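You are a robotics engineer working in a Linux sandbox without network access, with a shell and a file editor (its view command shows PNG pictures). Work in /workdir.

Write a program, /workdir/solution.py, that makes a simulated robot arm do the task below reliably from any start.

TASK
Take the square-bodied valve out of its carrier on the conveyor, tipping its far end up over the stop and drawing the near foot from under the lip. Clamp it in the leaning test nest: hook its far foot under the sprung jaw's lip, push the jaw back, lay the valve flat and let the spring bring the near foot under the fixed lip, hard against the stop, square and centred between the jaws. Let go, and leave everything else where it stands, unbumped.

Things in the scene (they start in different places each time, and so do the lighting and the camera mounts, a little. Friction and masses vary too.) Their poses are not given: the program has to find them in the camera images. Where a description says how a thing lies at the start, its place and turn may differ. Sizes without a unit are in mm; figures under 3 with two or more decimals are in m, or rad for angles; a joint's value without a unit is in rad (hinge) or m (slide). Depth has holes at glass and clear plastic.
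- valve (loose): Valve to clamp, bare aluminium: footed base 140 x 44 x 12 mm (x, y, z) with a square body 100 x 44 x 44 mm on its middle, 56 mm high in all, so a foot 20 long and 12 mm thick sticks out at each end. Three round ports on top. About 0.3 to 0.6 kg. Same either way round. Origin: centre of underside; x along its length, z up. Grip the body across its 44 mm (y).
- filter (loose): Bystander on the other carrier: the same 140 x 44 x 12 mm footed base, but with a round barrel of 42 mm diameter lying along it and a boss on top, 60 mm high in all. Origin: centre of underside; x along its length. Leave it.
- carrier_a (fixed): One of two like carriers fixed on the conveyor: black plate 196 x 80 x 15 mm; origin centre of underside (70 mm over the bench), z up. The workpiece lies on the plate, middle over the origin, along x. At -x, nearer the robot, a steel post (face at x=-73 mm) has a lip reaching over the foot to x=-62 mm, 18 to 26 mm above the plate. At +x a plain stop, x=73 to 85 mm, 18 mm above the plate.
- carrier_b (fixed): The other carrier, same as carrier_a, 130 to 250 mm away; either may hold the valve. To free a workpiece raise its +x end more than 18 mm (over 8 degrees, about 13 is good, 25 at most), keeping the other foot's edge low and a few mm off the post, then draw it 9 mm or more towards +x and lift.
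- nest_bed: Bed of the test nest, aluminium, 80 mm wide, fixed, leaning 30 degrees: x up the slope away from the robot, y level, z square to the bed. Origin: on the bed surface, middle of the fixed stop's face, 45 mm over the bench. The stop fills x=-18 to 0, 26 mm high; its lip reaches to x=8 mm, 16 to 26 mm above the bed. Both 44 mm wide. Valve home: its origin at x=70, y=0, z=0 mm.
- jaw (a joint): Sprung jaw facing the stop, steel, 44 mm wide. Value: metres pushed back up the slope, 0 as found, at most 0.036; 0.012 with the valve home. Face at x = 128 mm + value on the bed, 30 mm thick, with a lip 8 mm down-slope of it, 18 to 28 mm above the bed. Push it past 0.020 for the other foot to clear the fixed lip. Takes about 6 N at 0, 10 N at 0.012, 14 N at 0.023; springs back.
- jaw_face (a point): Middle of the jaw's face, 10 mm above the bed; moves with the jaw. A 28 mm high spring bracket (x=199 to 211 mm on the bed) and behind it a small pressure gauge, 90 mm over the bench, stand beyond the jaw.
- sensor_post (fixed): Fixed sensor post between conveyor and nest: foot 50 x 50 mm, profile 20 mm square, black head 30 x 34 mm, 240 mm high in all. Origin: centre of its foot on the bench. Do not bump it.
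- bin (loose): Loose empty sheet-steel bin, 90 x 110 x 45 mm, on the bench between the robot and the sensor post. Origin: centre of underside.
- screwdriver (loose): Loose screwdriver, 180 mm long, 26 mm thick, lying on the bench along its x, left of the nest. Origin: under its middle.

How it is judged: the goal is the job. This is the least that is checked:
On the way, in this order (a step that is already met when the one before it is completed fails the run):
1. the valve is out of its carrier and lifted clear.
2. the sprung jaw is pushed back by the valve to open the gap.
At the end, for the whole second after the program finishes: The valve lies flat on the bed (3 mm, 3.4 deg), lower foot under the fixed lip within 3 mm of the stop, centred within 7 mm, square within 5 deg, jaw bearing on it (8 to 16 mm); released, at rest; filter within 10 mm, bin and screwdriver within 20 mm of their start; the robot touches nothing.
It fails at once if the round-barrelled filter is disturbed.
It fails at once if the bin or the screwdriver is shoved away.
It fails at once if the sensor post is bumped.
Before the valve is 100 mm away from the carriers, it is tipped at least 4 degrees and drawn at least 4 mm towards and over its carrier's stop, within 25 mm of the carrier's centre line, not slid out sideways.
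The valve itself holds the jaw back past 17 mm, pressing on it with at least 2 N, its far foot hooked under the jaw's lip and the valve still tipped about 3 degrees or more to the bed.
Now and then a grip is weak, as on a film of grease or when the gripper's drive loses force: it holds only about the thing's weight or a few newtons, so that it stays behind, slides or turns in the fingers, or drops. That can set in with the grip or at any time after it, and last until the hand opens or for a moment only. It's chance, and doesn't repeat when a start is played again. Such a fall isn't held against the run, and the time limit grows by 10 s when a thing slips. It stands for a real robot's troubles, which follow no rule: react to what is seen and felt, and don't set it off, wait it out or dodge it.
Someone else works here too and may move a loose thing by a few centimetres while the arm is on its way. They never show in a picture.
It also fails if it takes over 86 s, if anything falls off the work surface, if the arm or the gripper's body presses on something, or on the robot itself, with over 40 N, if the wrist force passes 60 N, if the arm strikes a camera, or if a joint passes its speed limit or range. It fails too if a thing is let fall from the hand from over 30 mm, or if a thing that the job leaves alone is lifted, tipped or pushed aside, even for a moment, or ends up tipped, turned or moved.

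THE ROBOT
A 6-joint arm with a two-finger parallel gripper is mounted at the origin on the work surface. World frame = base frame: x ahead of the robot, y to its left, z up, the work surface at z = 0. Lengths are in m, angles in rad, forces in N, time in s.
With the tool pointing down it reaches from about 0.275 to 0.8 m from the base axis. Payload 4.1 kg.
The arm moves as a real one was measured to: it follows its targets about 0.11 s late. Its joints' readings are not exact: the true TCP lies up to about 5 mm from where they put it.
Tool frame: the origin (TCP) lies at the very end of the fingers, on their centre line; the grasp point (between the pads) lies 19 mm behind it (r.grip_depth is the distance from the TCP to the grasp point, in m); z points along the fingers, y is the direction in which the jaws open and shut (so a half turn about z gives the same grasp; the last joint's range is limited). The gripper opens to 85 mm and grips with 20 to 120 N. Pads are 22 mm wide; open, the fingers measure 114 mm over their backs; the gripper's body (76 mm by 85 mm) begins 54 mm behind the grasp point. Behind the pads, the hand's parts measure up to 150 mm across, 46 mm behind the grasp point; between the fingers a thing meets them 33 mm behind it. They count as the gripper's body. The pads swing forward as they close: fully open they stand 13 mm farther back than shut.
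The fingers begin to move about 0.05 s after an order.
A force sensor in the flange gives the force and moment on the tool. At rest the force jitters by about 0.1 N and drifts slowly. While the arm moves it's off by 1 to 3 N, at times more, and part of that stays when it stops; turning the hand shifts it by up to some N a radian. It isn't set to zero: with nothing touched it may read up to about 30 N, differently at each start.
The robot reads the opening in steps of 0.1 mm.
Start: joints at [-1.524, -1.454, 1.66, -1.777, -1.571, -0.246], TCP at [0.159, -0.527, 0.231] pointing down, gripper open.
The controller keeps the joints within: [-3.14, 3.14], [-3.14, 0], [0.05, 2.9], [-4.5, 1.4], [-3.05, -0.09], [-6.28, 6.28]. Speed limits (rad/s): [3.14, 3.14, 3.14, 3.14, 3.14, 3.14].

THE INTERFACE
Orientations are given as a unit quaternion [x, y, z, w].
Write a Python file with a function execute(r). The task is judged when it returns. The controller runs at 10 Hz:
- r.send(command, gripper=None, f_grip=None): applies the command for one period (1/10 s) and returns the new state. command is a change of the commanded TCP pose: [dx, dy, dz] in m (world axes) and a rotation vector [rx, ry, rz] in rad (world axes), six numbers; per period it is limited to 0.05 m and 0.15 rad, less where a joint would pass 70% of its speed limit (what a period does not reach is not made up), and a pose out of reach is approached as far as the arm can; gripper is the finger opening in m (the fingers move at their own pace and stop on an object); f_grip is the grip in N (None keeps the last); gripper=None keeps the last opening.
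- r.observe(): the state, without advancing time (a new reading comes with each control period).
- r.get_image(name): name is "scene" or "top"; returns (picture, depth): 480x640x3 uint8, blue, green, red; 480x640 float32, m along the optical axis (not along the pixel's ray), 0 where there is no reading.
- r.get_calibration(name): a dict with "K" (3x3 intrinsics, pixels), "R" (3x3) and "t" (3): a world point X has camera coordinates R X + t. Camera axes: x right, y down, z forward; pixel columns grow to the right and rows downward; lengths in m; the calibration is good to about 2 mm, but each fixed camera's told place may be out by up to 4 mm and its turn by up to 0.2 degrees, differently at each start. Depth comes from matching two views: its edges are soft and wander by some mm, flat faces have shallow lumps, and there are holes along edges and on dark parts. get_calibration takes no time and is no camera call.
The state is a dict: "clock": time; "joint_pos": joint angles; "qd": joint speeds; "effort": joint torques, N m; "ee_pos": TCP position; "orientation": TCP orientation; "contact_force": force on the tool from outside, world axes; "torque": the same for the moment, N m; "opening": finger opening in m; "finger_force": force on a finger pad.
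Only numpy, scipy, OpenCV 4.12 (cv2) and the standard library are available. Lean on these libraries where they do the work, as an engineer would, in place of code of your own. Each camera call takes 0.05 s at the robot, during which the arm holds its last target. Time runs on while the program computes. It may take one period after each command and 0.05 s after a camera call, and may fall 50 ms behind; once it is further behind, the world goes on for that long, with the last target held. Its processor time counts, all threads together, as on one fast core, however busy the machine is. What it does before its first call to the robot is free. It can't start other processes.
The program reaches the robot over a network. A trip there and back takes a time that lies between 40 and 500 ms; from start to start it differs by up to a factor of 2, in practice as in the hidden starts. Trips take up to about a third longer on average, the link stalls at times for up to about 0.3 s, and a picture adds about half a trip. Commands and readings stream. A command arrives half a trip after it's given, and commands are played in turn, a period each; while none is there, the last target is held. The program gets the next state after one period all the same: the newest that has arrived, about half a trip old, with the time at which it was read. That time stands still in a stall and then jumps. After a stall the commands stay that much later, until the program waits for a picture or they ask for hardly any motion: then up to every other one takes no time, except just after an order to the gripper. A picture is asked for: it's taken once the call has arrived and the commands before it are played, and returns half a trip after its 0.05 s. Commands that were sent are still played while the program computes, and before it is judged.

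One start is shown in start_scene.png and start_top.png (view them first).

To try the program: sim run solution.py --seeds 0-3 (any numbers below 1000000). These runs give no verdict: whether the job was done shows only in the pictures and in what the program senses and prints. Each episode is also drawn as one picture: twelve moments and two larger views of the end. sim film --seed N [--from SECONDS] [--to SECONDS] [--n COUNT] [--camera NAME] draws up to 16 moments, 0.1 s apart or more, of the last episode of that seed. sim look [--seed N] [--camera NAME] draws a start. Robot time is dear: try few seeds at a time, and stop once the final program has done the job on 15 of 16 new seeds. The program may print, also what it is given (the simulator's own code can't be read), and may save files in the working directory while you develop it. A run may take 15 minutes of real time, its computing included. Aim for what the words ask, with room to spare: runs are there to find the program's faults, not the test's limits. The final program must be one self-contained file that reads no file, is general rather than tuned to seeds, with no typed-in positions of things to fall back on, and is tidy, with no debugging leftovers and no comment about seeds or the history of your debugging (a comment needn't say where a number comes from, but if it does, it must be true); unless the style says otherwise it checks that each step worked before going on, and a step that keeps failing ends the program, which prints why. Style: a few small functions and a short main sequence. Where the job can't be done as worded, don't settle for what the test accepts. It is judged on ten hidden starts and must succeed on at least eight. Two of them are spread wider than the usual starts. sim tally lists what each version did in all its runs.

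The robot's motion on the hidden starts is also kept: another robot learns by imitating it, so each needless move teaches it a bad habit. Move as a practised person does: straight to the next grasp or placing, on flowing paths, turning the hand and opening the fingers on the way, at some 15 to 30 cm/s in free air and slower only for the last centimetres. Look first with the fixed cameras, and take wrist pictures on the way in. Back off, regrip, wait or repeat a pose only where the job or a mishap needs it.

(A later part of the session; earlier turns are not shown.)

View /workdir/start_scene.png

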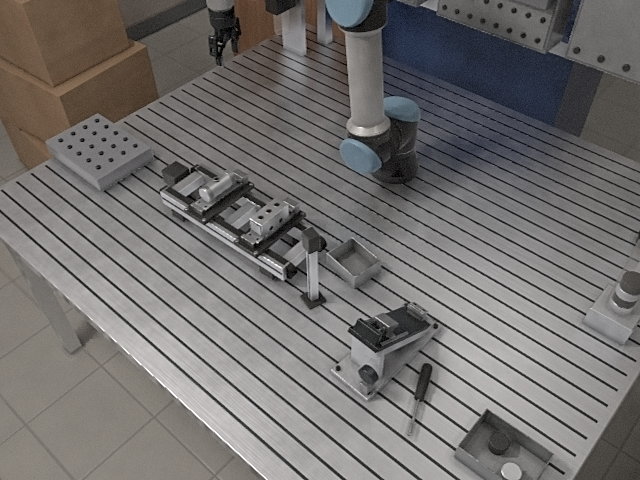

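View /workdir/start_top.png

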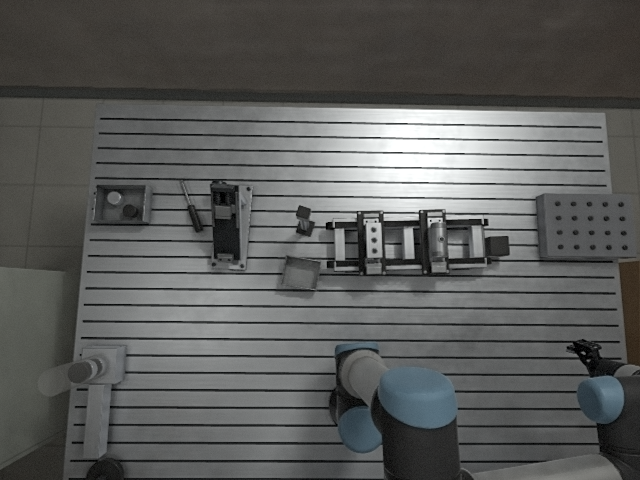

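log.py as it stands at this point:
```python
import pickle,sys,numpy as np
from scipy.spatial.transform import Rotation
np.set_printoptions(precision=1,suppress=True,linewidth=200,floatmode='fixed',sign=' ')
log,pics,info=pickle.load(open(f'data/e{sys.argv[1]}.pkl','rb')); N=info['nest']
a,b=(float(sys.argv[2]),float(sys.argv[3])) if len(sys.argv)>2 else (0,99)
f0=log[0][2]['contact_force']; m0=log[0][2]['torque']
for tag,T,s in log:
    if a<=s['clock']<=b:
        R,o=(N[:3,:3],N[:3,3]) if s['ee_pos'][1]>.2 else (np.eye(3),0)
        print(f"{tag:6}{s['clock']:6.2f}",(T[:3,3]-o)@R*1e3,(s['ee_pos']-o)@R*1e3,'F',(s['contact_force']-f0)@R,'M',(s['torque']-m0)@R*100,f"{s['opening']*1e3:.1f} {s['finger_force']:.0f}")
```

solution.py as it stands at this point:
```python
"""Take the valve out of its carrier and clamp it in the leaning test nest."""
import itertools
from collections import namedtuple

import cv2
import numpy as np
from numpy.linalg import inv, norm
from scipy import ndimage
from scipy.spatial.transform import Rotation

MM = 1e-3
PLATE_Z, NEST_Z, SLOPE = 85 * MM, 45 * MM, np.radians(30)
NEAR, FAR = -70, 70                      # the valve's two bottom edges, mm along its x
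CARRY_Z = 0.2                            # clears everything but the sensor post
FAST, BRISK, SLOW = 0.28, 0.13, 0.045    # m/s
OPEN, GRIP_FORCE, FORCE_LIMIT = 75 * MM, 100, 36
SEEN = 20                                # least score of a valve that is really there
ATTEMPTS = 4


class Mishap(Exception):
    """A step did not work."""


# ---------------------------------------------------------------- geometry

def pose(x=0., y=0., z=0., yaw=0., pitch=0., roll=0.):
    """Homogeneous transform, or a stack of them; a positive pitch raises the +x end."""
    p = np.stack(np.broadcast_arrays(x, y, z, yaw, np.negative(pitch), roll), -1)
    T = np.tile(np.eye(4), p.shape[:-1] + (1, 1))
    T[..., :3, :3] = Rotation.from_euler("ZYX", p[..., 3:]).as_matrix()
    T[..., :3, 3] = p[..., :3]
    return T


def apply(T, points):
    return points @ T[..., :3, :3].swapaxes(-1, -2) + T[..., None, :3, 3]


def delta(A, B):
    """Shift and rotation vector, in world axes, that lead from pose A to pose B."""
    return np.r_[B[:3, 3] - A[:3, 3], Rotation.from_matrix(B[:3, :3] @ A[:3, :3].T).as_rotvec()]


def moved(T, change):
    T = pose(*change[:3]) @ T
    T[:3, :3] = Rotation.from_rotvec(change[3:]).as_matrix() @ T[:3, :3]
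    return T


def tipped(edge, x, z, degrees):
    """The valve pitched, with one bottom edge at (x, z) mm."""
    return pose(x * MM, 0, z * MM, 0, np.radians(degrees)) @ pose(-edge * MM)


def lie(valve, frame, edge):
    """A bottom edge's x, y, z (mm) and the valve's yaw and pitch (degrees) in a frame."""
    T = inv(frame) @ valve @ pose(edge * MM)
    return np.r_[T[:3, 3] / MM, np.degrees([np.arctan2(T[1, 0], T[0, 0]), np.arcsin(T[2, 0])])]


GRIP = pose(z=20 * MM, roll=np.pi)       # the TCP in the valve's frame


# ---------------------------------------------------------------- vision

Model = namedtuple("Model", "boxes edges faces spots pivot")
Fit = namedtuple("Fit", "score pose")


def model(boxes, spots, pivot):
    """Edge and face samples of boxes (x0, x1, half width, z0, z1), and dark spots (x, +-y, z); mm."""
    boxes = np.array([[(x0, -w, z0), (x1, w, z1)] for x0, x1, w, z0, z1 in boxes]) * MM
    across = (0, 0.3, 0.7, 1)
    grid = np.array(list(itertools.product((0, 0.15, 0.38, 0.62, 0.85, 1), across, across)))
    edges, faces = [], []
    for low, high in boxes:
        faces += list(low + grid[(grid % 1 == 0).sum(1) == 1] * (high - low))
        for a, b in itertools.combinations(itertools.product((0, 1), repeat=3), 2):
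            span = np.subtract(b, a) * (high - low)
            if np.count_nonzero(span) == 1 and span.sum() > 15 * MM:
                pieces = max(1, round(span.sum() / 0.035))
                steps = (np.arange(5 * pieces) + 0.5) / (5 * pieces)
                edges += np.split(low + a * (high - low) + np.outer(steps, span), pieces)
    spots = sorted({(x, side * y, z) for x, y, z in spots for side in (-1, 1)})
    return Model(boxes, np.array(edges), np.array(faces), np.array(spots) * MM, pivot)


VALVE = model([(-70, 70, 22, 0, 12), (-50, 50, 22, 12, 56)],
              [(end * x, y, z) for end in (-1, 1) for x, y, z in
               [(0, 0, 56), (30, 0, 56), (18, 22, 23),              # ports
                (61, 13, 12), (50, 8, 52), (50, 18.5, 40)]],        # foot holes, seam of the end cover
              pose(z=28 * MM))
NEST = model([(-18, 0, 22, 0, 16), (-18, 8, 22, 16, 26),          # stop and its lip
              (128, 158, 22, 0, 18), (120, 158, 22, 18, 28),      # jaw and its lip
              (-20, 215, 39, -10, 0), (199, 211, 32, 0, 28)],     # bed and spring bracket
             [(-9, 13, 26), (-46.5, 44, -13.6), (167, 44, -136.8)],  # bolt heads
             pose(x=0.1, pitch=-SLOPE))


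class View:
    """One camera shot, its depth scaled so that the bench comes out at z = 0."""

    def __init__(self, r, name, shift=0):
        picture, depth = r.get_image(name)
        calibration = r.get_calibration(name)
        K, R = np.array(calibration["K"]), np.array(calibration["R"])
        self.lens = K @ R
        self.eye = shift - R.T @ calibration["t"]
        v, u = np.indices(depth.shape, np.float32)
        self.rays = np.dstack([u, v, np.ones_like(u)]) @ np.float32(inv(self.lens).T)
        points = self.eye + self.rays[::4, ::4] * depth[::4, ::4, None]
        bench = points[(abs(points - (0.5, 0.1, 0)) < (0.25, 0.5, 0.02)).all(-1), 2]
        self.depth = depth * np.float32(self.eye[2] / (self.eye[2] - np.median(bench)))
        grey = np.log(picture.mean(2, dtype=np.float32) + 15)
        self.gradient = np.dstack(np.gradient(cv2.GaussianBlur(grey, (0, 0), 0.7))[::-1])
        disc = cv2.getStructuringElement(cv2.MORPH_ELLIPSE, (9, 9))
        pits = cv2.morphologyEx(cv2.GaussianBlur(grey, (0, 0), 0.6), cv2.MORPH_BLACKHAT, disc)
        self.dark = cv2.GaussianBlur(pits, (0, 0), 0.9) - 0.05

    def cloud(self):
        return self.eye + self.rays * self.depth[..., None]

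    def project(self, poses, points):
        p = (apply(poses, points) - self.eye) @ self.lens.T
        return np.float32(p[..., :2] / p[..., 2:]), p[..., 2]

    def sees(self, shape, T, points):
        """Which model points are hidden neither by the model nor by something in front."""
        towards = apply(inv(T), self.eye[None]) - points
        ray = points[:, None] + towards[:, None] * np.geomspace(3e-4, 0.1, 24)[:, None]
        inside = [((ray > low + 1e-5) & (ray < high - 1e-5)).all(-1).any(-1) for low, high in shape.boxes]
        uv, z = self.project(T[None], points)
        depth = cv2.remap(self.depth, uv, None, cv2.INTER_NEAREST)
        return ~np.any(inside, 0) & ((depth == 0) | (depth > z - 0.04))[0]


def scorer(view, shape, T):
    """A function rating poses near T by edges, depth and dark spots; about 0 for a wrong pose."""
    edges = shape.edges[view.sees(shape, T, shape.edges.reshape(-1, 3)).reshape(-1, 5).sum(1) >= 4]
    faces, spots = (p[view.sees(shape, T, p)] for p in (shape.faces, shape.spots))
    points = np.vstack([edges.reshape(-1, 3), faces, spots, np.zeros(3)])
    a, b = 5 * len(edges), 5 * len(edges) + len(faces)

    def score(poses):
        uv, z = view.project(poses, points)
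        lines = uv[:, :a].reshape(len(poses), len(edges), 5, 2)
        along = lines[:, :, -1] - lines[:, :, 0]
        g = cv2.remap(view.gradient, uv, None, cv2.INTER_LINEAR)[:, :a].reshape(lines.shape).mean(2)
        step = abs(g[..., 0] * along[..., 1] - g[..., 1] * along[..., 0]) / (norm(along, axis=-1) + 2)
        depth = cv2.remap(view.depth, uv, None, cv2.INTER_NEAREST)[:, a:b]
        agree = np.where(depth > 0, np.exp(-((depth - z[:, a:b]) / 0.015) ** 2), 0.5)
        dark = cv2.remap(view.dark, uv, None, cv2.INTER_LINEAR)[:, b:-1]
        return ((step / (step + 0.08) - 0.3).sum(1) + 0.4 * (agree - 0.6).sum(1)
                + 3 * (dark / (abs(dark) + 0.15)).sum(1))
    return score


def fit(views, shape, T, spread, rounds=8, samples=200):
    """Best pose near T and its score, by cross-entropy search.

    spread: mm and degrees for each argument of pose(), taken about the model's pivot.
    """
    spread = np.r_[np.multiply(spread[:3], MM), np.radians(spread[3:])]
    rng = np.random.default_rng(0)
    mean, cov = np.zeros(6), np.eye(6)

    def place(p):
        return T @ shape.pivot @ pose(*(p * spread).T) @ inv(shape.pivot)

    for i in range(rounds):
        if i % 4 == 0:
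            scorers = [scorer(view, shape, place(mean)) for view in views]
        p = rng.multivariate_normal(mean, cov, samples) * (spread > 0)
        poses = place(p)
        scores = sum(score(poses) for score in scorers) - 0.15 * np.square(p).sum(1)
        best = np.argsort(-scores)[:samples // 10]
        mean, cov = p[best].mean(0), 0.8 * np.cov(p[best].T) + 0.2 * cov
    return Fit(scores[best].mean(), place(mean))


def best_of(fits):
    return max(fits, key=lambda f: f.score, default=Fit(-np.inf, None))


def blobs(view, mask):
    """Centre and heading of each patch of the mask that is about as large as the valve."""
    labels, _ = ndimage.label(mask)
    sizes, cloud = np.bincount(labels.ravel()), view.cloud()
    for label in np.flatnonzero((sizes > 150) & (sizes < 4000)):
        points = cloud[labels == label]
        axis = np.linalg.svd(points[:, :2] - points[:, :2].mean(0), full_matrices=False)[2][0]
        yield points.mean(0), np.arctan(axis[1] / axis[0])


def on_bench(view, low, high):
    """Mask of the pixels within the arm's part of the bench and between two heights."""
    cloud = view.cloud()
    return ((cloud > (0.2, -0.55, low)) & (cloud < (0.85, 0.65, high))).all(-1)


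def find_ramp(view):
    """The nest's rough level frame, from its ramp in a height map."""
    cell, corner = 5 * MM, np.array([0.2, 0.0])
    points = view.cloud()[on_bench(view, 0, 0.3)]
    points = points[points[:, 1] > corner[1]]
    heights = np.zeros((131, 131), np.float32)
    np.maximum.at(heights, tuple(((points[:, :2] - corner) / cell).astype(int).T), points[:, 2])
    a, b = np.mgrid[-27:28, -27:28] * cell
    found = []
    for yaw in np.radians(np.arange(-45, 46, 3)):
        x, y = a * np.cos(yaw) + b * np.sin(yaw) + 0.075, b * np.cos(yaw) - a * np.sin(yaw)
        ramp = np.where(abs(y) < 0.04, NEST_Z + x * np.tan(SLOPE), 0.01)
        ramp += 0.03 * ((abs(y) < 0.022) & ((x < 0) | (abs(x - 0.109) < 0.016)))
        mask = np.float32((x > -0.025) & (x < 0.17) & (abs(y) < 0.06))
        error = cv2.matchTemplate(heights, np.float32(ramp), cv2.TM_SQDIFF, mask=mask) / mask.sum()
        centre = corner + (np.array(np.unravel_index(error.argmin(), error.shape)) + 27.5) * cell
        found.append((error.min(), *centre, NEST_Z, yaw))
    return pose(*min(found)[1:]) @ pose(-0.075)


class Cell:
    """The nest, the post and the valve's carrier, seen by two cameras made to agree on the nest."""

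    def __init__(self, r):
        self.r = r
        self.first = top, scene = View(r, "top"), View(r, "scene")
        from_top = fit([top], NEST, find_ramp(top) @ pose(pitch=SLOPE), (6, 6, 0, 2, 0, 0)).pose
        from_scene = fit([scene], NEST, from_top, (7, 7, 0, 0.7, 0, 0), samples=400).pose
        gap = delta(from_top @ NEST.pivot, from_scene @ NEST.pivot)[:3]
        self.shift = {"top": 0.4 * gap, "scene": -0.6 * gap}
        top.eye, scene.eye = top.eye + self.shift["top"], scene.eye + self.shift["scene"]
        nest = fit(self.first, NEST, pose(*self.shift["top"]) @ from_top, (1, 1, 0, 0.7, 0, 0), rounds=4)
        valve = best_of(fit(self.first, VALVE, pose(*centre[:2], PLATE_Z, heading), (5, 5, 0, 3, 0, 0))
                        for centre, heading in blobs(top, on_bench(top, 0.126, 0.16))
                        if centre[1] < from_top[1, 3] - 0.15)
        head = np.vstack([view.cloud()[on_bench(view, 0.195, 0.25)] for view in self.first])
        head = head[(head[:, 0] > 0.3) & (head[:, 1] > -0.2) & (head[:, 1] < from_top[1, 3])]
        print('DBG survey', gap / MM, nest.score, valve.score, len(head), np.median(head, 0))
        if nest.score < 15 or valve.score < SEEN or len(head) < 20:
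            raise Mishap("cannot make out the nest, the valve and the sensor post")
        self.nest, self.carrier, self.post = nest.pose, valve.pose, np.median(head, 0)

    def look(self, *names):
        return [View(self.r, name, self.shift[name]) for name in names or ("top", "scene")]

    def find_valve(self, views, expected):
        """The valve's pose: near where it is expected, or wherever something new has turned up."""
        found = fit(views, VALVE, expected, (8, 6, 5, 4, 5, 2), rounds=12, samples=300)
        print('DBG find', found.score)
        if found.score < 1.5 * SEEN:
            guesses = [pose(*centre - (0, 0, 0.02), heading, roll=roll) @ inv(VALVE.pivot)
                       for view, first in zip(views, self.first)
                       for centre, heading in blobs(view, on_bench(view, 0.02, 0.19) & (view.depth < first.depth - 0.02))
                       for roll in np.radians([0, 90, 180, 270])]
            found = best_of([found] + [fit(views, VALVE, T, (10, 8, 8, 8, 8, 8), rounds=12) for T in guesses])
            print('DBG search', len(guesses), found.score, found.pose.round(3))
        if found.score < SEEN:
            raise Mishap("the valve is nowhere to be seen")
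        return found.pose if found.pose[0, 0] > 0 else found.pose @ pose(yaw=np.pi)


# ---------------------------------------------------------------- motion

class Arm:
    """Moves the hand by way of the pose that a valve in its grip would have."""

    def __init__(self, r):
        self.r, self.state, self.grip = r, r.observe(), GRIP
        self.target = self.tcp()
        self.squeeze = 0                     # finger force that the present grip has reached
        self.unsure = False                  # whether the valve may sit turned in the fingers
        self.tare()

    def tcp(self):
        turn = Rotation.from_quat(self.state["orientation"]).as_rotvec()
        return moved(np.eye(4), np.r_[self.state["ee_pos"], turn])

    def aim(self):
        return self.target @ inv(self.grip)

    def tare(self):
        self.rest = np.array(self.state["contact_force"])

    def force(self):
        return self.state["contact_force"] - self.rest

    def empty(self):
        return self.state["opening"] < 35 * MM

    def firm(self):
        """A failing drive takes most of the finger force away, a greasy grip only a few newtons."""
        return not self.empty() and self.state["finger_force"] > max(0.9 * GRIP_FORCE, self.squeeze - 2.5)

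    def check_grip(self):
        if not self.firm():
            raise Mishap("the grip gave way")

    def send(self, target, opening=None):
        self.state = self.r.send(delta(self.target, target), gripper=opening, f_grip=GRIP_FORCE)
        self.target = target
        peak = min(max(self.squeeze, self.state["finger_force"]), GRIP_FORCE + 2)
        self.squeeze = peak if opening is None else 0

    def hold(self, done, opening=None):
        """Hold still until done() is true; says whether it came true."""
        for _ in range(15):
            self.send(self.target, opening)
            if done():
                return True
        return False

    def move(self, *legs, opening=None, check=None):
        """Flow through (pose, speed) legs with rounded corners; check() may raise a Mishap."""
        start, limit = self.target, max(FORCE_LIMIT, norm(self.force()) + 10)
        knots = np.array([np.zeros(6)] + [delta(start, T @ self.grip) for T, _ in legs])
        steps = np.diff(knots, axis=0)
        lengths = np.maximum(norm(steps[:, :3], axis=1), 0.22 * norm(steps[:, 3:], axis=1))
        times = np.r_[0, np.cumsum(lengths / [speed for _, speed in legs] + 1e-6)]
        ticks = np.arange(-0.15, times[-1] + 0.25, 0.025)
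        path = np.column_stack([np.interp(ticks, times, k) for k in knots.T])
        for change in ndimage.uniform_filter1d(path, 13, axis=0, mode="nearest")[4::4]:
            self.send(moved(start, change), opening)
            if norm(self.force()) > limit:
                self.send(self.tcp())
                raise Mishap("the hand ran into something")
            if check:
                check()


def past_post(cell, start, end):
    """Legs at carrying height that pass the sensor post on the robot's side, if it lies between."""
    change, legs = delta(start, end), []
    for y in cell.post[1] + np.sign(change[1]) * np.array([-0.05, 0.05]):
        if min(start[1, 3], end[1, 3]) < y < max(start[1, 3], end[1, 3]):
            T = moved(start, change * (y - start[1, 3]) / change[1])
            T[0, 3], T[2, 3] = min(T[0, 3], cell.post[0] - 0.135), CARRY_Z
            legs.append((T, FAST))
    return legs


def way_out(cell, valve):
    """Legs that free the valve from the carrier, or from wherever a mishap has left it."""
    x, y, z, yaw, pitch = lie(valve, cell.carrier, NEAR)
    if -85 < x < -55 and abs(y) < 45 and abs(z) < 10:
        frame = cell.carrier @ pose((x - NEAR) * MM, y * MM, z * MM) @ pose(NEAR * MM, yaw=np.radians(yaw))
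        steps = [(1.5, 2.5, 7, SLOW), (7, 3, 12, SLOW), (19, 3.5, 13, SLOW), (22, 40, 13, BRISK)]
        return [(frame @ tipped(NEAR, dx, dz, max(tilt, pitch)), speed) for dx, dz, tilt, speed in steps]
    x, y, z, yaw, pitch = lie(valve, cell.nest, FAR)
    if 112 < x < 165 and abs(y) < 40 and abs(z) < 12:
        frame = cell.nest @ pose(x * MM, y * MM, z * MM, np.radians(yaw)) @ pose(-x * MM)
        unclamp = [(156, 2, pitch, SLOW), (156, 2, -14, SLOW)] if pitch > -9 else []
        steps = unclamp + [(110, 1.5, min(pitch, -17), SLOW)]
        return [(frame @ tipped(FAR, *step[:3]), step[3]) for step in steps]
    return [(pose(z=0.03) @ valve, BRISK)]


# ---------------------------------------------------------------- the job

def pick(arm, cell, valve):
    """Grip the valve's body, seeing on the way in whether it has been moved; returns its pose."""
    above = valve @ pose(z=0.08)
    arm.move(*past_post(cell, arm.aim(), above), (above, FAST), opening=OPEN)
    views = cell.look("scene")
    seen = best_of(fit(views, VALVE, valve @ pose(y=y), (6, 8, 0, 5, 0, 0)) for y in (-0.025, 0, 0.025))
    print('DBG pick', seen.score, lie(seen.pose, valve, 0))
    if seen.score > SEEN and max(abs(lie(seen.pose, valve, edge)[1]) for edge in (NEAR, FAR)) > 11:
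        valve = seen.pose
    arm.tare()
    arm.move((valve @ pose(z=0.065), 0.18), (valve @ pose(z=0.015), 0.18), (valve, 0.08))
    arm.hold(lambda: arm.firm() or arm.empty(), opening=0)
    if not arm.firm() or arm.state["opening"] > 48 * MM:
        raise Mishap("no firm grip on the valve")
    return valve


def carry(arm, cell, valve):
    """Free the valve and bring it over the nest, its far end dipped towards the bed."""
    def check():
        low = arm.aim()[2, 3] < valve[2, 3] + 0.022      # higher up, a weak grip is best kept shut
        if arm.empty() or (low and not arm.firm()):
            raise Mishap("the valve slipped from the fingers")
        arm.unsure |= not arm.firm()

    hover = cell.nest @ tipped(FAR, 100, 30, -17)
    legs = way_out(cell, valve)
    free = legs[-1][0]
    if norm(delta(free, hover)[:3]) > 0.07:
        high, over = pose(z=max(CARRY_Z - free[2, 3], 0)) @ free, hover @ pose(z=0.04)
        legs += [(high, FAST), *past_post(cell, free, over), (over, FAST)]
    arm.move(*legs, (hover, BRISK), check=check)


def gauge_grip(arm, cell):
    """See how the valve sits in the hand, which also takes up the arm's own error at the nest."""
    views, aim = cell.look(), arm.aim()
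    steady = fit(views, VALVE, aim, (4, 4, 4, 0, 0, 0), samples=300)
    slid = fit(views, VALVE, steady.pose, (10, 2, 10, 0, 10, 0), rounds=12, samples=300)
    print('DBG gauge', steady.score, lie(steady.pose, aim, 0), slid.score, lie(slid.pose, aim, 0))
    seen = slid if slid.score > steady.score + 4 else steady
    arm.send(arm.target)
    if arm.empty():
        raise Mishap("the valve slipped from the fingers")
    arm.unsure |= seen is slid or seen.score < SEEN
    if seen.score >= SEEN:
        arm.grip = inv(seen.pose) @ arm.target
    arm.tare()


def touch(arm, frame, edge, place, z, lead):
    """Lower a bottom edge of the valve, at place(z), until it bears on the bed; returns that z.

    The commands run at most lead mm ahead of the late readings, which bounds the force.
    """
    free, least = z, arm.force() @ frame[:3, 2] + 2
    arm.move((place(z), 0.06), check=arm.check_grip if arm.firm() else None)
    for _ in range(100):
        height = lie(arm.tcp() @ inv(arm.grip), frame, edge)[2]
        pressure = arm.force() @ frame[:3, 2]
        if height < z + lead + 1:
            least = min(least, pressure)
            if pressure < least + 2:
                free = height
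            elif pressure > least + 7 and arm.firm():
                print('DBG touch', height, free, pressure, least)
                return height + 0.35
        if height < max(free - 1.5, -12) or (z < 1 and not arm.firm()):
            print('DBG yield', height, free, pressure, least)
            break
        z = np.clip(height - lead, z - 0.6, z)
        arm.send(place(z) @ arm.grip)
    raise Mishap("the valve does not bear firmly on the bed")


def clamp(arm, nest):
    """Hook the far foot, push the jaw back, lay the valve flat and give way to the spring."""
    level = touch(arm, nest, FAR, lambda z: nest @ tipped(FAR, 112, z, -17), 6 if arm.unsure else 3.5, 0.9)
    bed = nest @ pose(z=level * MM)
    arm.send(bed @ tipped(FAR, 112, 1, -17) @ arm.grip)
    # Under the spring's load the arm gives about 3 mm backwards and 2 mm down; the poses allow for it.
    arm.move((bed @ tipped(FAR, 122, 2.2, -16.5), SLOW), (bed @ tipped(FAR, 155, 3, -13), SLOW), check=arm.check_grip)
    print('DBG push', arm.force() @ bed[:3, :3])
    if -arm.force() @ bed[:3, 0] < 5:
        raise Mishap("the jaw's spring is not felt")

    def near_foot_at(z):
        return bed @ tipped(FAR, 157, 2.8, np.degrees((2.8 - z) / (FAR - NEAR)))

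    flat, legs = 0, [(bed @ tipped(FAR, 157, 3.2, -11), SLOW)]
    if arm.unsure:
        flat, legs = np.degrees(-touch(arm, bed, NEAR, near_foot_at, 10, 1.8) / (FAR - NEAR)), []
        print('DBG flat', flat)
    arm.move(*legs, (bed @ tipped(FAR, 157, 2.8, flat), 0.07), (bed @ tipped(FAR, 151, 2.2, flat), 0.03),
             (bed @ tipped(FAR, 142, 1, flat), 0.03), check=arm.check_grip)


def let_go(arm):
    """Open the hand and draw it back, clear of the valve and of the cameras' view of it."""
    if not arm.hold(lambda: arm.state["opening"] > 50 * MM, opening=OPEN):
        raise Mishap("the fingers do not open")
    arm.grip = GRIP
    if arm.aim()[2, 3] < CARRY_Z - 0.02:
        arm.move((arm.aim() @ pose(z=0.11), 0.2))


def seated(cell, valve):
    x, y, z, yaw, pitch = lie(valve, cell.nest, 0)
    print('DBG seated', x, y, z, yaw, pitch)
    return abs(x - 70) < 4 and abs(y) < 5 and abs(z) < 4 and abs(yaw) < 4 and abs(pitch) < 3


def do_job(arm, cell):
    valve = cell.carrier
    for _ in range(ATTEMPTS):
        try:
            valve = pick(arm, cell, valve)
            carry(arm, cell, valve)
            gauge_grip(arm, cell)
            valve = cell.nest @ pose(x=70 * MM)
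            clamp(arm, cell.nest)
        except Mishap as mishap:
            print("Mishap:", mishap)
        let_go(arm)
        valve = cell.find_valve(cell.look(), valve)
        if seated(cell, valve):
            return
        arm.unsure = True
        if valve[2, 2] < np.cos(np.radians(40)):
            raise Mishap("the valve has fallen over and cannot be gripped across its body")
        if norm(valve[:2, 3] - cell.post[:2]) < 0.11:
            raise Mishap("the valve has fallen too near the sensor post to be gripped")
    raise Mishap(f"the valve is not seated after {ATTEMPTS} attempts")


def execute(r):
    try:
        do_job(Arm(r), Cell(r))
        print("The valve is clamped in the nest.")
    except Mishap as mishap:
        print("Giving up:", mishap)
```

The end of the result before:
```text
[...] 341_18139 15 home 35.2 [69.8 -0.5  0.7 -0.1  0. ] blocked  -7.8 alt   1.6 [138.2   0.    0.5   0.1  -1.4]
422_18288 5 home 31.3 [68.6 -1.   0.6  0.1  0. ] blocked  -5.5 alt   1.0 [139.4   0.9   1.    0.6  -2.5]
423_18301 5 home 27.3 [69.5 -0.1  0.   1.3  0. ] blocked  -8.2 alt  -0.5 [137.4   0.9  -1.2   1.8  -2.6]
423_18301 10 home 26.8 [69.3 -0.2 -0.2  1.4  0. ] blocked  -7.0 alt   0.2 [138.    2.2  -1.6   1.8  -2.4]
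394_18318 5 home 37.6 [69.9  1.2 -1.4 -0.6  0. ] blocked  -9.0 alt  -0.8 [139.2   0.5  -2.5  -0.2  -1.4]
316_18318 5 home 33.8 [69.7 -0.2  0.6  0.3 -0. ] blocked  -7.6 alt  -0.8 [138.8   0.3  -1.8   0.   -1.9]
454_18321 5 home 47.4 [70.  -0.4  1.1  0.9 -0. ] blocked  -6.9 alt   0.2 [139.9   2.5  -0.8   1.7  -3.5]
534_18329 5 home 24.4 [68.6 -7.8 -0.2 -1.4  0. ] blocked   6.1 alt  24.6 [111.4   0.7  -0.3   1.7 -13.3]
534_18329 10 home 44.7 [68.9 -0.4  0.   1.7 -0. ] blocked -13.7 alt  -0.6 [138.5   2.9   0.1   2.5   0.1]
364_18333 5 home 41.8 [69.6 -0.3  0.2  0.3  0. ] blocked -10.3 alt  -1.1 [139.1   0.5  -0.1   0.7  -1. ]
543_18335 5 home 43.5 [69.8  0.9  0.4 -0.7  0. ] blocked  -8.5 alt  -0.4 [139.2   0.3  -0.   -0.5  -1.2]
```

```bash
cd /workdir; python3 - <<'E'
s=open('solution.py').read()
def rep(a,b):
    global s
    assert s.count(a)==1,a
    s=s.replace(a,b)
a=s.index("    def find_valve"); b=s.index("# ---------------------------------------------------------------- motion")
s=s[:a]+'''    def find_valve(self, last):
        """The valve's pose, and whether it is clamped; last is where it lay before."""
        views = self.look()
        home = fit(views, VALVE, self.nest @ tipped(FAR, 140, 0, 0), (0.7, 4, 0.7, 2, 0, 0))
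        on_lip = fit(views, VALVE, self.nest @ tipped(FAR, 148, 0, -3), (0.7, 4, 0.7, 2, 1, 0))
        resting = [self.nest @ tipped(FAR, x, 0, -np.degrees(np.arctan2(26, x - 8))) for x in (75, 100, 125, 148)]
        loose = best_of(fit(views, VALVE, T, (5, 5, 3, 3, 3, 1), rounds=12) for T in resting + [last])
        print('DBG find', home.score, on_lip.score, loose.score, lie(home.pose, self.nest, 0), lie(loose.pose, self.nest, FAR))
        if home.score > max(SEEN, on_lip.score + 1.5, loose.score - 4):
            return home.pose, True
        found = best_of([on_lip, loose])
        if found.score < 2 * SEEN:
            found = best_of([found] + [fit(views, VALVE, T, (10, 8, 8, 8, 8, 8), rounds=12)
                                       for T in self.newcomers(views)])
            print('DBG search', found.score, lie(found.pose, np.eye(4), 0))
        if found.score < SEEN:
            raise Mishap("the valve is nowhere to be seen")
        return (found.pose if found.pose[0, 0] > 0 else found.pose @ pose(yaw=np.pi)), False

    def newcomers(self, views):
        """Guesses for a fallen valve, on each of its sides, wherever something new has turned up."""
        for view, first in zip(views, self.first):
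            for centre, heading in blobs(view, on_bench(view, 0.02, 0.19) & (view.depth < first.depth - 0.02)):
                for roll in np.radians([0, 90, 180, 270]):
                    yield pose(*centre - (0, 0, 0.02), heading, roll=roll) @ inv(VALVE.pivot)


'''+s[b:]
rep('''        self.state = self.r.send(delta(self.target, target), gripper=opening, f_grip=GRIP_FORCE)
        self.target = target
''','''        change = delta(self.target, target)
        change /= max(1, norm(change[:3]) / 0.04, norm(change[3:]) / 0.14)
        self.state = self.r.send(change, gripper=opening, f_grip=GRIP_FORCE)
        self.target = moved(self.target, change)
''')
rep("[(156, 2, pitch, SLOW), (156, 2, -14, SLOW)] if pitch > -9 else []","[(x, 2.5, pitch, 0.01), (157, 3.5, pitch, 0.03), (157, 3.5, -14, SLOW)] if pitch > -9 else []")
rep("(110, 1.5, min(pitch, -17), SLOW)","(110, 2.5, min(pitch, -17), SLOW)")
rep("least + 7 and","least + firm and")
rep("def touch(arm, frame, edge, place, z, lead):","def touch(arm, frame, edge, place, z, lead, firm):")
rep("3.5, 0.9)","3.5, 0.85, 10)"); rep("10, 1.8)","10, 1.8, 6)")
rep("return height + 0.35","return height + 0.04 * firm")
a=s.index("def seated"); b=s.index("def execute")
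s=s[:a]+'''def do_job(arm, cell):
    valve = cell.carrier
    for _ in range(ATTEMPTS):
        try:
            valve = pick(arm, cell, valve)
            carry(arm, cell, valve)
            gauge_grip(arm, cell)
            clamp(arm, cell.nest)
        except Mishap as mishap:
            print("Mishap:", mishap)
        let_go(arm)
        valve, clamped = cell.find_valve(valve)
        _, off_centre, _, skew, _ = lie(valve, cell.nest, 0)
        if clamped and abs(off_centre) < 5.5 and abs(skew) < 4.5:
            return
        if valve[2, 2] < np.cos(np.radians(40)):
            raise Mishap("the valve has fallen over and cannot be gripped across its body")
        if norm(valve[:2, 3] - cell.post[:2]) < 0.11:
            raise Mishap("the valve has fallen too near the sensor post to be gripped")
        arm.unsure = True
    raise Mishap(f"the valve is not clamped after {ATTEMPTS} attempts")


'''+s[b:]
open('solution.py','w').write(s)
E
cat > force.py <<'E'

_fv = Cell.find_valve
def _f(s, last):
    p, c = _fv(s, last); n = getattr(s, 'n', 0); s.n = n + 1
    return p, c and n > 0
Cell.find_valve = _f
E
F(){ grep -v -e 'printed:' -e survey | sed -E 's/([0-9]\.[0-9]{2})[0-9]+/\1/g; s/\(forces smoothed.*limit\)//'; }
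cat solution.py wrap.py force.py > redo.py; sim run redo.py --seeds 26-26 | F; . ./t.sh; t 30 "tag=='carry' and T[1,3]>c.nest[1,3]-.002 and T[2,3]<.2" | F;  t 31 "tag=='carry' and T[2,3]>.17" | F
```

```text
seed 26: ran (40.83 s, 1.48 s of it while the program computed)
  peaks : {'wrist_N': 27.91, 'joint_speed': 0.3}
    DBG pick 32.51 [0.91 4.37 0.   0.42 0.  ]
    DBG gauge 45.22 [-0.36  5.37 -0.83 -0.   -0.  ] 46.19 [-0.41  5.5  -0.52 -0.   -1.43]
    DBG touch 0.06 0.71 10.12 -0.47
    DBG push [-14.13  -0.8    5.21]
    DBG find 45.46 41.07 45.20 [69.72 -0.49  1.69  0.19 -0.  ] [141.87   1.21   0.86   1.44  -3.22]
    DBG pick 24.39 [ 1.11  0.58  0.    0.74 -0.  ]
    DBG gauge 44.09 [-0.39  4.42 -2.9   0.    0.  ] 45.43 [-0.55  5.1  -1.57  0.   -1.11]
    DBG touch -0.28 0.33 10.97 0.29
    DBG push [-11.41  -0.19   5.2 ]
    DBG touch -2.01 -1.35 7.17 0.10
    DBG flat 0.72
    DBG find 46.68 40.22 46.51 [70.58  0.44 -0.1   0.88 -0.  ] [140.12   1.78  -0.     0.5   -0.96]
    The valve is clamped in the nest.
    grip ['pick@5.3:102N/43', 'let_go@17.0:0N/48', 'pick@21.8:99N/43', 'let_go@37.2:0N/52']
    saved 454_18443
    ff [ 98.94 104.02 107.37] dips [('ca', 21.9, 99), ('ca', 21.9, 99), ('ca', 22.1, 99), ('ca', 22.2, 99)]
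seed 26 drawn, picture: /workdir/pics/film_51_26.png
1 run
seed 30: ran (17.36 s, 1.44 s of it while the program computed)
  peaks : {'wrist_N': 11.81, 'joint_speed': 0.28}
    DBG pick 32.36 [-2.83 -2.36  0.    0.65  0.  ]
    INDUCED at 10.00 [0.43 0.3  0.15]
    DBG gauge -4.93 [ 1.92 13.48 -6.68 -0.    0.  ] 8.95 [ 1.68 12.9  12.34  0.   19.03]
    Mishap: the valve slipped from the fingers
    DBG find 2.45 2.34 5.29 [70.17 10.94 -1.55  4.64 -0.  ] [125.55   5.68 -17.55   0.59 -17.22]
    DBG search 23.67 [431.95 407.57  51.28  17.83   4.19]
    Giving up: the valve has fallen over and cannot be gripped across its body
    grip ['pick@5.8:102N/43', 'gauge_@12.1:0N/0']
    saved 436_18459
    ff [101.2  101.59 101.9 ] dips []
seed 30 drawn, picture: /workdir/pics/film_52_30.png
1 run
seed 31: ran (41.98 s, 2.38 s of it while the program computed)
  peaks : {'wrist_N': 25.16, 'joint_speed': 0.26}
    DBG pick 28.53 [0.71 0.13 0.   0.27 0.  ]
    INDUCED at 7.03 [ 0.49 -0.09  0.19]
    Mishap: the valve slipped from the fingers
    DBG find -1.31 -1.49 53.64 [70.55 -4.37 -1.3  -5.03 -0.  ] [ 138.49 -501.27  -17.69  -11.09  -25.17]
    DBG pick 26.53 [-0.7  -0.16  0.   -1.27  0.  ]
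    DBG gauge 30.64 [ 0.7   0.13  2.5  -0.   -0.  ] 32.68 [ 0.96  0.18  0.73 -0.    1.55]
    DBG yield 3.04 4.60 0.32 -3.45
    Mishap: the valve does not bear firmly on the bed
    DBG find 15.64 22.47 36.02 [70.26 -4.31 -0.59 -4.68 -0.  ] [112.26  -1.72  -0.18   0.13 -12.92]
    DBG search 36.02 [394.29 384.58  80.42   8.19  17.08]
    DBG pick 17.51 [-1.26  0.28 -0.    0.42  0.  ]
    DBG gauge 34.61 [-0.41 -0.68 -0.81 -0.    0.  ] 35.35 [-1.22 -0.6   0.42  0.   -1.8 ]
    DBG touch -0.65 -0.20 11.55 1.08
    DBG push [-13.79  -2.77   7.42]
    DBG touch -2.36 -1.52 19.75 6.62
    DBG flat 0.86
    DBG find 36.21 28.45 27.82 [69.85 -1.04 -0.32 -0.13 -0.  ] [144.68   1.71   0.54   2.31  -3.33]
    The valve is clamped in the nest.
    grip ['pick@5.3:102N/43', 'carry@7.4:0N/47', 'pick@12.8:100N/43', 'let_go@20.6:0N/52', 'pick@25.7:100N/43', 'let_go@38.5:0N/53']
    saved 363_18492
    ff [  0.   101.78 107.27] dips [('ca', 7.4, 0), ('ca', 7.5, 0), ('ca', 7.6, 0), ('ca', 7.7, 0)]
seed 31 drawn, picture: /workdir/pics/film_53_31.png
1 run
```

```bash
cd /workdir; python3 log.py 363_18492 18.4 20.7;echo; python3 log.py 363_18492 33 38.6;  echo; python3 log.py 454_18443 21.5 26 | awk 'NR%2'
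```

View /workdir/pics/film_52_30.png

```text
touch  18.41 [48.3 -0.1 46.3] [40.2 -0.1 64.8] F [-6.4  0.9 -2.4] M [ 1.0 76.8 -3.7] 43.1 101
touch  18.50 [49.3 -0.1 44.0] [41.8 -0.1 61.1] F [-6.7  0.8 -2.4] M [-1.3 76.4 -3.8] 43.1 101
touch  18.58 [49.5 -0.1 43.4] [43.5 -0.2 56.8] F [-6.6  0.5 -3.5] M [-1.7 72.4 -2.1] 43.1 101
touch  18.73 [49.5 -0.1 43.4] [46.3 -0.2 49.6] F [-5.5  0.9 -2.6] M [-0.2 71.9 -2.3] 43.1 101
touch  18.80 [49.5 -0.1 43.4] [47.5 -0.3 46.6] F [-6.8  0.7 -2.2] M [-1.4 71.0 -4.6] 43.1 101
touch  18.94 [49.5 -0.1 43.4] [48.7 -0.3 43.7] F [-6.5  1.0 -1.9] M [ 0.3 70.9 -2.4] 43.1 101
touch  19.03 [49.5 -0.1 42.8] [48.9 -0.3 43.2] F [-6.3  0.5 -2.8] M [ 0.1 73.0 -3.6] 43.1 101
touch  19.10 [49.5 -0.1 42.3] [48.9 -0.3 43.1] F [-6.6  0.5 -2.1] M [-2.0 73.7 -1.6] 43.1 101
touch  19.23 [49.5 -0.1 42.2] [49.0 -0.3 43.1] F [-6.1  0.0 -2.1] M [-0.1 74.7 -2.1] 43.1 101
touch  19.32 [49.5 -0.1 42.2] [49.0 -0.3 42.9] F [-6.2  0.2 -2.1] M [-1.7 75.0 -2.1] 43.1 101
touch  19.42 [49.5 -0.1 42.0] [49.0 -0.2 42.5] F [-5.8  0.4 -2.2] M [-11.8  66.8   0.4] 42.9 103
touch  19.52 [49.5 -0.1 41.6] [49.1 -0.2 42.1] F [-9.1  0.7 -6.0] M [ 10.3 126.1  -7.1] 42.9 107
touch  19.63 [49.5 -0.1 41.2] [49.0 -0.3 41.9] F [-6.6  0.2 -3.1] M [-2.2 72.6 -3.8] 42.8 102
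touch  19.73 [49.5 -0.1 41.0] [49.0 -0.2 41.8] F [-6.3 -0.1 -2.6] M [ 0.6 72.5 -2.7] 42.8 102
touch  19.82 [49.5 -0.1 40.9] [49.0 -0.3 41.6] F [-6.3  0.5 -3.0] M [-0.6 72.8 -1.7] 42.8 102
touch  19.92 [49.5 -0.1 40.7] [49.0 -0.3 41.3] F [-6.9  0.2 -2.7] M [-0.4 71.7 -1.0] 42.8 102
touch  20.02 [49.5 -0.1 40.3] [49.0 -0.3 40.9] F [-6.4 -0.0 -2.9] M [-1.6 73.1 -3.3] 42.8 102
touch  20.11 [49.5 -0.1 40.0] [48.9 -0.3 40.7] F [-6.4  0.2 -3.1] M [-0.8 72.8 -2.3] 42.8 102
touch  20.24 [49.5 -0.1 39.8] [49.0 -0.3 40.5] F [-5.8 -0.0 -2.2] M [-0.6 72.7 -2.5] 42.8 102
let_go 20.32 [49.5 -0.1 39.8] [49.0 -0.3 40.3] F [-6.2  0.4 -2.1] M [-0.8 73.3 -2.7] 42.8 102
let_go 20.44 [49.5 -0.1 39.8] [49.0 -0.2 39.9] F [-6.0  0.5 -2.3] M [ 0.3 73.3 -3.6] 42.8 102
let_go 20.52 [49.5 -0.1 39.8] [49.0 -0.3 39.7] F [-6.4  0.4 -2.4] M [ 0.0 73.3 -3.4] 42.8 102
let_go 20.63 [49.5 -0.1 39.8] [49.4 -0.2 39.7] F [-3.6  0.9  2.0] M [-1.4 42.3 -3.5] 52.4 0

touch  33.07 [ 91.8   0.7  38.3] [ 87.3   0.6  38.2] F [-20.5  -1.5   3.3] M [-48.8 482.0  -3.8] 42.9 102
touch  33.16 [ 91.5   0.7  37.4] [ 88.7   0.6  38.1] F [-21.1  -1.6   3.3] M [-50.2 497.8  -1.7] 42.9 102
touch  33.25 [ 91.1   0.7  35.9] [ 89.2   0.6  38.0] F [-21.4  -1.4   3.7] M [-51.1 503.6  -4.7] 42.9 102
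touch  33.36 [ 90.6   0.7  34.1] [ 89.3   0.6  37.8] F [-21.3  -1.6   3.8] M [-44.2 504.0  -4.4] 42.9 102
touch  33.45 [ 90.1   0.7  32.3] [ 89.2   0.6  37.2] F [-21.4  -0.9   3.9] M [-44.9 507.1  -4.7] 42.9 102
touch  33.56 [ 89.6   0.7  30.4] [ 88.9   0.6  36.0] F [-20.4  -0.7   4.6] M [-49.9 511.0  -7.8] 42.9 102
touch  33.62 [ 89.1   0.7  28.7] [ 88.7   0.6  34.9] F [-21.1  -1.5   4.6] M [-54.5 509.8  -8.0] 42.9 102
touch  33.74 [ 88.8   0.7  27.6] [ 88.1   0.7  32.9] F [-21.0  -1.6   5.1] M [-62.8 511.8 -12.2] 42.9 102
touch  33.87 [ 88.6   0.7  27.0] [ 87.5   0.6  30.6] F [-20.9  -2.2   4.4] M [-63.9 505.4 -15.0] 42.9 102
touch  33.96 [ 88.6   0.7  26.9] [ 87.1   0.7  28.9] F [-20.2  -1.9   4.9] M [-61.3 492.7 -16.1] 42.9 102
touch  34.04 [ 88.6   0.7  26.9] [ 86.7   0.6  27.7] F [-20.1  -2.0   5.0] M [-59.2 494.6 -16.2] 42.9 102
touch  34.12 [ 88.6   0.7  26.9] [ 86.4   0.6  26.8] F [-19.9  -1.9   4.2] M [-57.6 494.0 -17.7] 42.9 102
touch  34.26 [ 88.5   0.7  26.6] [ 86.3   0.7  26.2] F [-19.8  -1.0   3.9] M [-50.1 493.3 -19.2] 42.9 102
touch  34.36 [ 88.4   0.7  26.3] [ 86.2   0.7  26.1] F [-20.0  -1.2   4.0] M [-49.3 500.4 -18.8] 42.9 102
touch  34.47 [ 88.3   0.7  26.0] [ 86.2   0.6  26.1] F [-20.4  -0.9   4.1] M [-48.0 507.3 -20.1] 42.9 102
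touch  34.53 [ 88.2   0.7  25.8] [ 86.2   0.6  26.0] F [-20.5  -0.8   4.1] M [-49.3 509.3 -18.9] 42.9 102
touch  34.65 [ 88.2   0.7  25.7] [ 86.1   0.6  25.7] F [-19.8  -0.6   3.7] M [-44.5 496.5 -19.3] 42.9 102
touch  34.72 [ 88.1   0.7  25.4] [ 86.1   0.6  25.5] F [-19.7  -1.1   3.7] M [-44.5 496.7 -18.4] 42.9 102
touch  34.86 [ 88.0   0.7  25.2] [ 85.9   0.6  25.1] F [-19.7  -0.9   4.0] M [-48.0 494.8 -18.8] 42.9 102
touch  34.95 [ 87.9   0.7  24.9] [ 85.9   0.7  25.0] F [-20.3  -1.4   3.8] M [-46.8 495.2 -19.9] 42.9 102
touch  35.05 [ 87.8   0.7  24.7] [ 85.9   0.6  24.8] F [-19.8  -1.0   3.2] M [-45.6 496.7 -20.3] 42.9 102
touch  35.16 [ 87.8   0.7  24.5] [ 85.8   0.6  24.6] F [-20.1  -1.1   3.8] M [-47.0 494.5 -20.6] 42.9 102
touch  35.26 [ 87.7   0.7  24.3] [ 85.7   0.6  24.3] F [-20.4  -0.6   3.6] M [-45.7 493.4 -22.2] 42.9 102
touch  35.37 [ 87.6   0.7  24.0] [ 85.6   0.6  24.0] F [-20.3  -0.9   3.5] M [-42.2 495.3 -19.9] 42.9 102
touch  35.46 [ 87.5   0.7  23.7] [ 85.6   0.6  23.8] F [-20.0  -0.8   3.7] M [-44.8 495.4 -20.6] 42.9 102
touch  35.55 [ 87.5   0.7  23.5] [ 85.5   0.6  23.6] F [-20.0  -1.5   3.2] M [-43.3 494.2 -22.3] 42.9 102
touch  35.66 [ 87.4   0.7  23.3] [ 85.4   0.6  23.4] F [-20.4  -1.1   3.4] M [-44.8 495.1 -23.2] 42.9 102
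touch  35.76 [ 87.3   0.7  23.1] [ 85.3   0.6  23.1] F [-20.1  -1.2   3.3] M [-42.5 496.3 -21.9] 42.9 102
touch  35.79 [ 87.2   0.7  22.8] [ 85.3   0.6  23.0] F [-20.2  -1.3   2.9] M [-41.4 497.2 -23.1] 42.9 102
touch  35.95 [ 87.2   0.7  22.7] [ 85.2   0.6  22.7] F [-20.5  -1.1   3.1] M [-42.5 494.9 -22.9] 42.9 102
touch  36.04 [ 87.1   0.7  22.4] [ 85.2   0.7  22.4] F [-20.6  -0.9   2.7] M [-41.8 495.3 -23.5] 42.9 102
touch  36.15 [ 87.1   0.7  22.2] [ 85.1   0.6  22.2] F [-20.1  -0.2   3.0] M [-40.7 496.1 -25.6] 42.9 102
touch  36.24 [ 87.0   0.7  21.9] [ 85.0   0.7  22.0] F [-20.6  -0.6   2.8] M [-40.8 496.1 -24.6] 42.9 102
touch  36.36 [ 86.9   0.7  21.7] [ 85.0   0.6  21.8] F [-20.5  -0.9   2.8] M [-39.9 497.8 -26.4] 42.9 102
touch  36.44 [ 86.9   0.7  21.5] [ 84.9   0.7  21.5] F [-20.1  -1.0   3.1] M [-38.1 496.1 -24.2] 42.9 102
touch  36.53 [ 86.8   0.7  21.3] [ 84.8   0.7  21.3] F [-19.9  -1.0   3.3] M [-38.5 498.8 -26.7] 42.9 102
touch  36.66 [ 86.7   0.7  21.0] [ 84.7   0.7  21.0] F [-20.6  -0.6   3.3] M [-38.1 501.1 -28.2] 42.9 102
touch  36.73 [ 86.7   0.7  20.7] [ 84.7   0.7  20.8] F [-20.0  -0.9   3.4] M [-38.3 500.3 -27.0] 42.9 102
touch  36.84 [ 86.6   0.7  20.5] [ 84.7   0.7  20.6] F [-19.6  -1.1   3.1] M [-38.6 500.9 -27.9] 42.9 102
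touch  36.94 [ 86.6   0.7  20.3] [ 84.7   0.7  20.4] F [-20.7  -1.9   7.9] M [-69.1 535.6 -25.4] 42.9 103
touch  37.06 [ 86.5   0.7  20.1] [ 84.7   0.7  20.3] F [-21.5  -4.0  15.8] M [-125.7  605.8  -18.1] 42.9 104
clamp  37.15 [ 86.6   0.7  20.5] [ 84.8   0.7  20.3] F [-18.3  -2.2  10.6] M [-76.5 498.9 -39.5] 42.9 104
clamp  37.26 [ 86.2   0.7  21.1] [ 85.0   0.8  20.1] F [-17.9  -1.9  12.5] M [-76.7 483.2   4.0] 42.9 104
clamp  37.35 [ 84.9   0.7  21.7] [ 85.1   0.8  20.0] F [-19.4  -4.6  19.8] M [-131.1  553.4    5.5] 42.9 104
clamp  37.45 [ 82.6   0.7  21.8] [ 85.1   0.7  20.0] F [-17.5  -3.9  15.1] M [-106.0  517.3    3.9] 42.9 105
clamp  37.53 [ 79.6   0.7  21.5] [ 84.9   0.8  20.1] F [-18.4  -0.2   4.7] M [-21.8 466.9 -19.0] 42.9 103
clamp  37.66 [ 76.6   0.7  21.1] [ 83.7   0.8  20.5] F [-19.5   0.0   2.7] M [-12.3 475.5 -20.7] 42.9 103
clamp  37.75 [ 74.2   0.7  20.8] [ 82.4   0.8  20.9] F [-19.0   1.0   3.2] M [-14.0 455.0 -19.8] 42.9 103
clamp  37.81 [ 72.7   0.7  20.6] [ 81.2   0.9  21.1] F [-18.0   0.7   2.7] M [ -2.6 440.4 -14.3] 42.9 103
clamp  37.95 [ 72.1   0.7  20.5] [ 77.5   0.8  20.9] F [-15.8   0.1   4.3] M [ -8.7 381.5 -17.2] 42.9 103
clamp  38.05 [ 72.1   0.7  20.5] [ 75.0   0.8  20.7] F [-14.2   0.5   5.6] M [-12.2 331.1 -20.0] 42.9 103
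let_go 38.12 [ 72.1   0.7  20.5] [ 73.7   0.8  20.6] F [-13.9  -0.2   6.2] M [-10.8 302.7 -19.7] 42.9 103
let_go 38.25 [ 72.1   0.7  20.5] [ 72.8   0.8  20.5] F [ 0.7  4.0 -6.1] M [ 81.0 -39.4   6.9] 42.9 102
let_go 38.35 [ 72.1   0.7  20.5] [ 72.7   0.8  20.6] F [ 2.8  4.1 -6.0] M [ 81.4 -82.0   2.1] 42.9 102
let_go 38.46 [ 72.1   0.7  20.5] [ 72.2   0.7  20.4] F [-4.5  0.8  1.2] M [-5.0 96.5 -4.5] 52.5 0
let_go 38.55 [ 72.0   0.7  24.3] [ 72.1   0.7  20.5] F [-4.2  1.0  1.2] M [-0.2 95.2 -4.7] 65.8 0

pick   21.55 [69.7 -0.5 21.7] [69.7 -0.5 21.7] F [ 0.8  0.9  0.4] M [ 17.5  74.3   6.3] 54.8 0
pick   21.75 [69.7 -0.5 21.7] [69.6 -1.6 21.8] F [ -8.1 -11.3  15.2] M [-284.5  268.1  -45.0] 42.9 99
carry  21.94 [69.7 -0.5 22.4] [69.7 -1.6 21.8] F [ -7.8 -11.1  15.2] M [-283.6  266.8  -45.5] 42.9 99
carry  22.17 [70.9 -0.5 23.9] [69.7 -1.6 21.9] F [ -6.8 -10.5  11.2] M [-274.7  224.5  -46.1] 42.9 99
carry  22.34 [75.7 -0.5 24.5] [69.6 -1.5 22.1] F [  3.7  -6.6 -13.8] M [-187.5  -39.5  -29.4] 42.8 103
carry  22.56 [81.7 -0.5 24.9] [70.1 -1.3 23.0] F [-9.2 -6.0 -2.5] M [-166.3  323.1  -46.4] 42.8 104
carry  22.73 [86.4 -0.4 25.9] [73.2 -1.1 23.4] F [-12.3  -5.7  -2.8] M [-154.1  434.0  -45.7] 42.8 104
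carry  22.96 [88.3 -0.4 28.2] [79.4 -1.1 23.7] F [-14.7  -5.3  -2.9] M [-156.4  492.9  -48.3] 42.8 104
carry  23.12 [89.4 -0.4 31.0] [83.0 -1.1 24.3] F [-15.8  -5.3  -2.3] M [-160.2  519.0  -45.7] 42.8 104
carry  23.34 [90.6 -0.4 33.7] [85.6 -1.1 26.8] F [-16.7  -5.9  -0.3] M [-164.5  523.8  -38.9] 42.8 104
carry  23.56 [91.8 -0.4 36.4] [86.9 -1.0 29.9] F [-17.3  -5.3   0.0] M [-167.0  519.7  -33.0] 42.8 104
carry  23.76 [92.9 -0.4 39.2] [88.2 -1.0 32.7] F [-16.8  -6.2   1.7] M [-167.4  518.1  -24.8] 42.8 104
carry  23.94 [91.2 -0.4 41.3] [89.3 -1.0 35.3] F [-17.2  -5.6   2.8] M [-167.5  518.9  -17.8] 42.8 104
carry  24.15 [83.7 -0.4 42.0] [90.4 -1.0 38.3] F [-16.1  -5.2   2.6] M [-163.8  493.9   -8.0] 42.8 104
carry  24.34 [74.7 -0.5 42.5] [88.9 -1.0 40.3] F [-14.1  -5.2   3.0] M [-159.3  463.1   -3.2] 42.8 104
carry  24.55 [65.7 -0.5 42.9] [81.6 -1.0 41.3] F [-12.1  -5.1   1.5] M [-144.7  385.3    3.2] 42.8 104
carry  24.76 [56.7 -0.5 43.4] [72.7 -0.9 41.9] F [-9.7 -3.6 -0.6] M [-95.0 289.1   2.7] 42.8 104
carry  24.96 [47.6 -0.4 50.4] [64.1 -0.8 42.5] F [-6.2 -2.2 -3.0] M [-66.4 197.0   4.4] 42.8 104
carry  25.16 [40.5 -0.1 65.5] [55.8 -0.5 43.5] F [-1.5  1.5 -3.7] M [ 20.3  52.2   3.4] 42.8 104
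carry  25.32 [38.9 -0.0 69.6] [48.2 -0.5 49.1] F [-1.3  1.1 -4.0] M [ 22.4  48.2   3.9] 42.8 104
```

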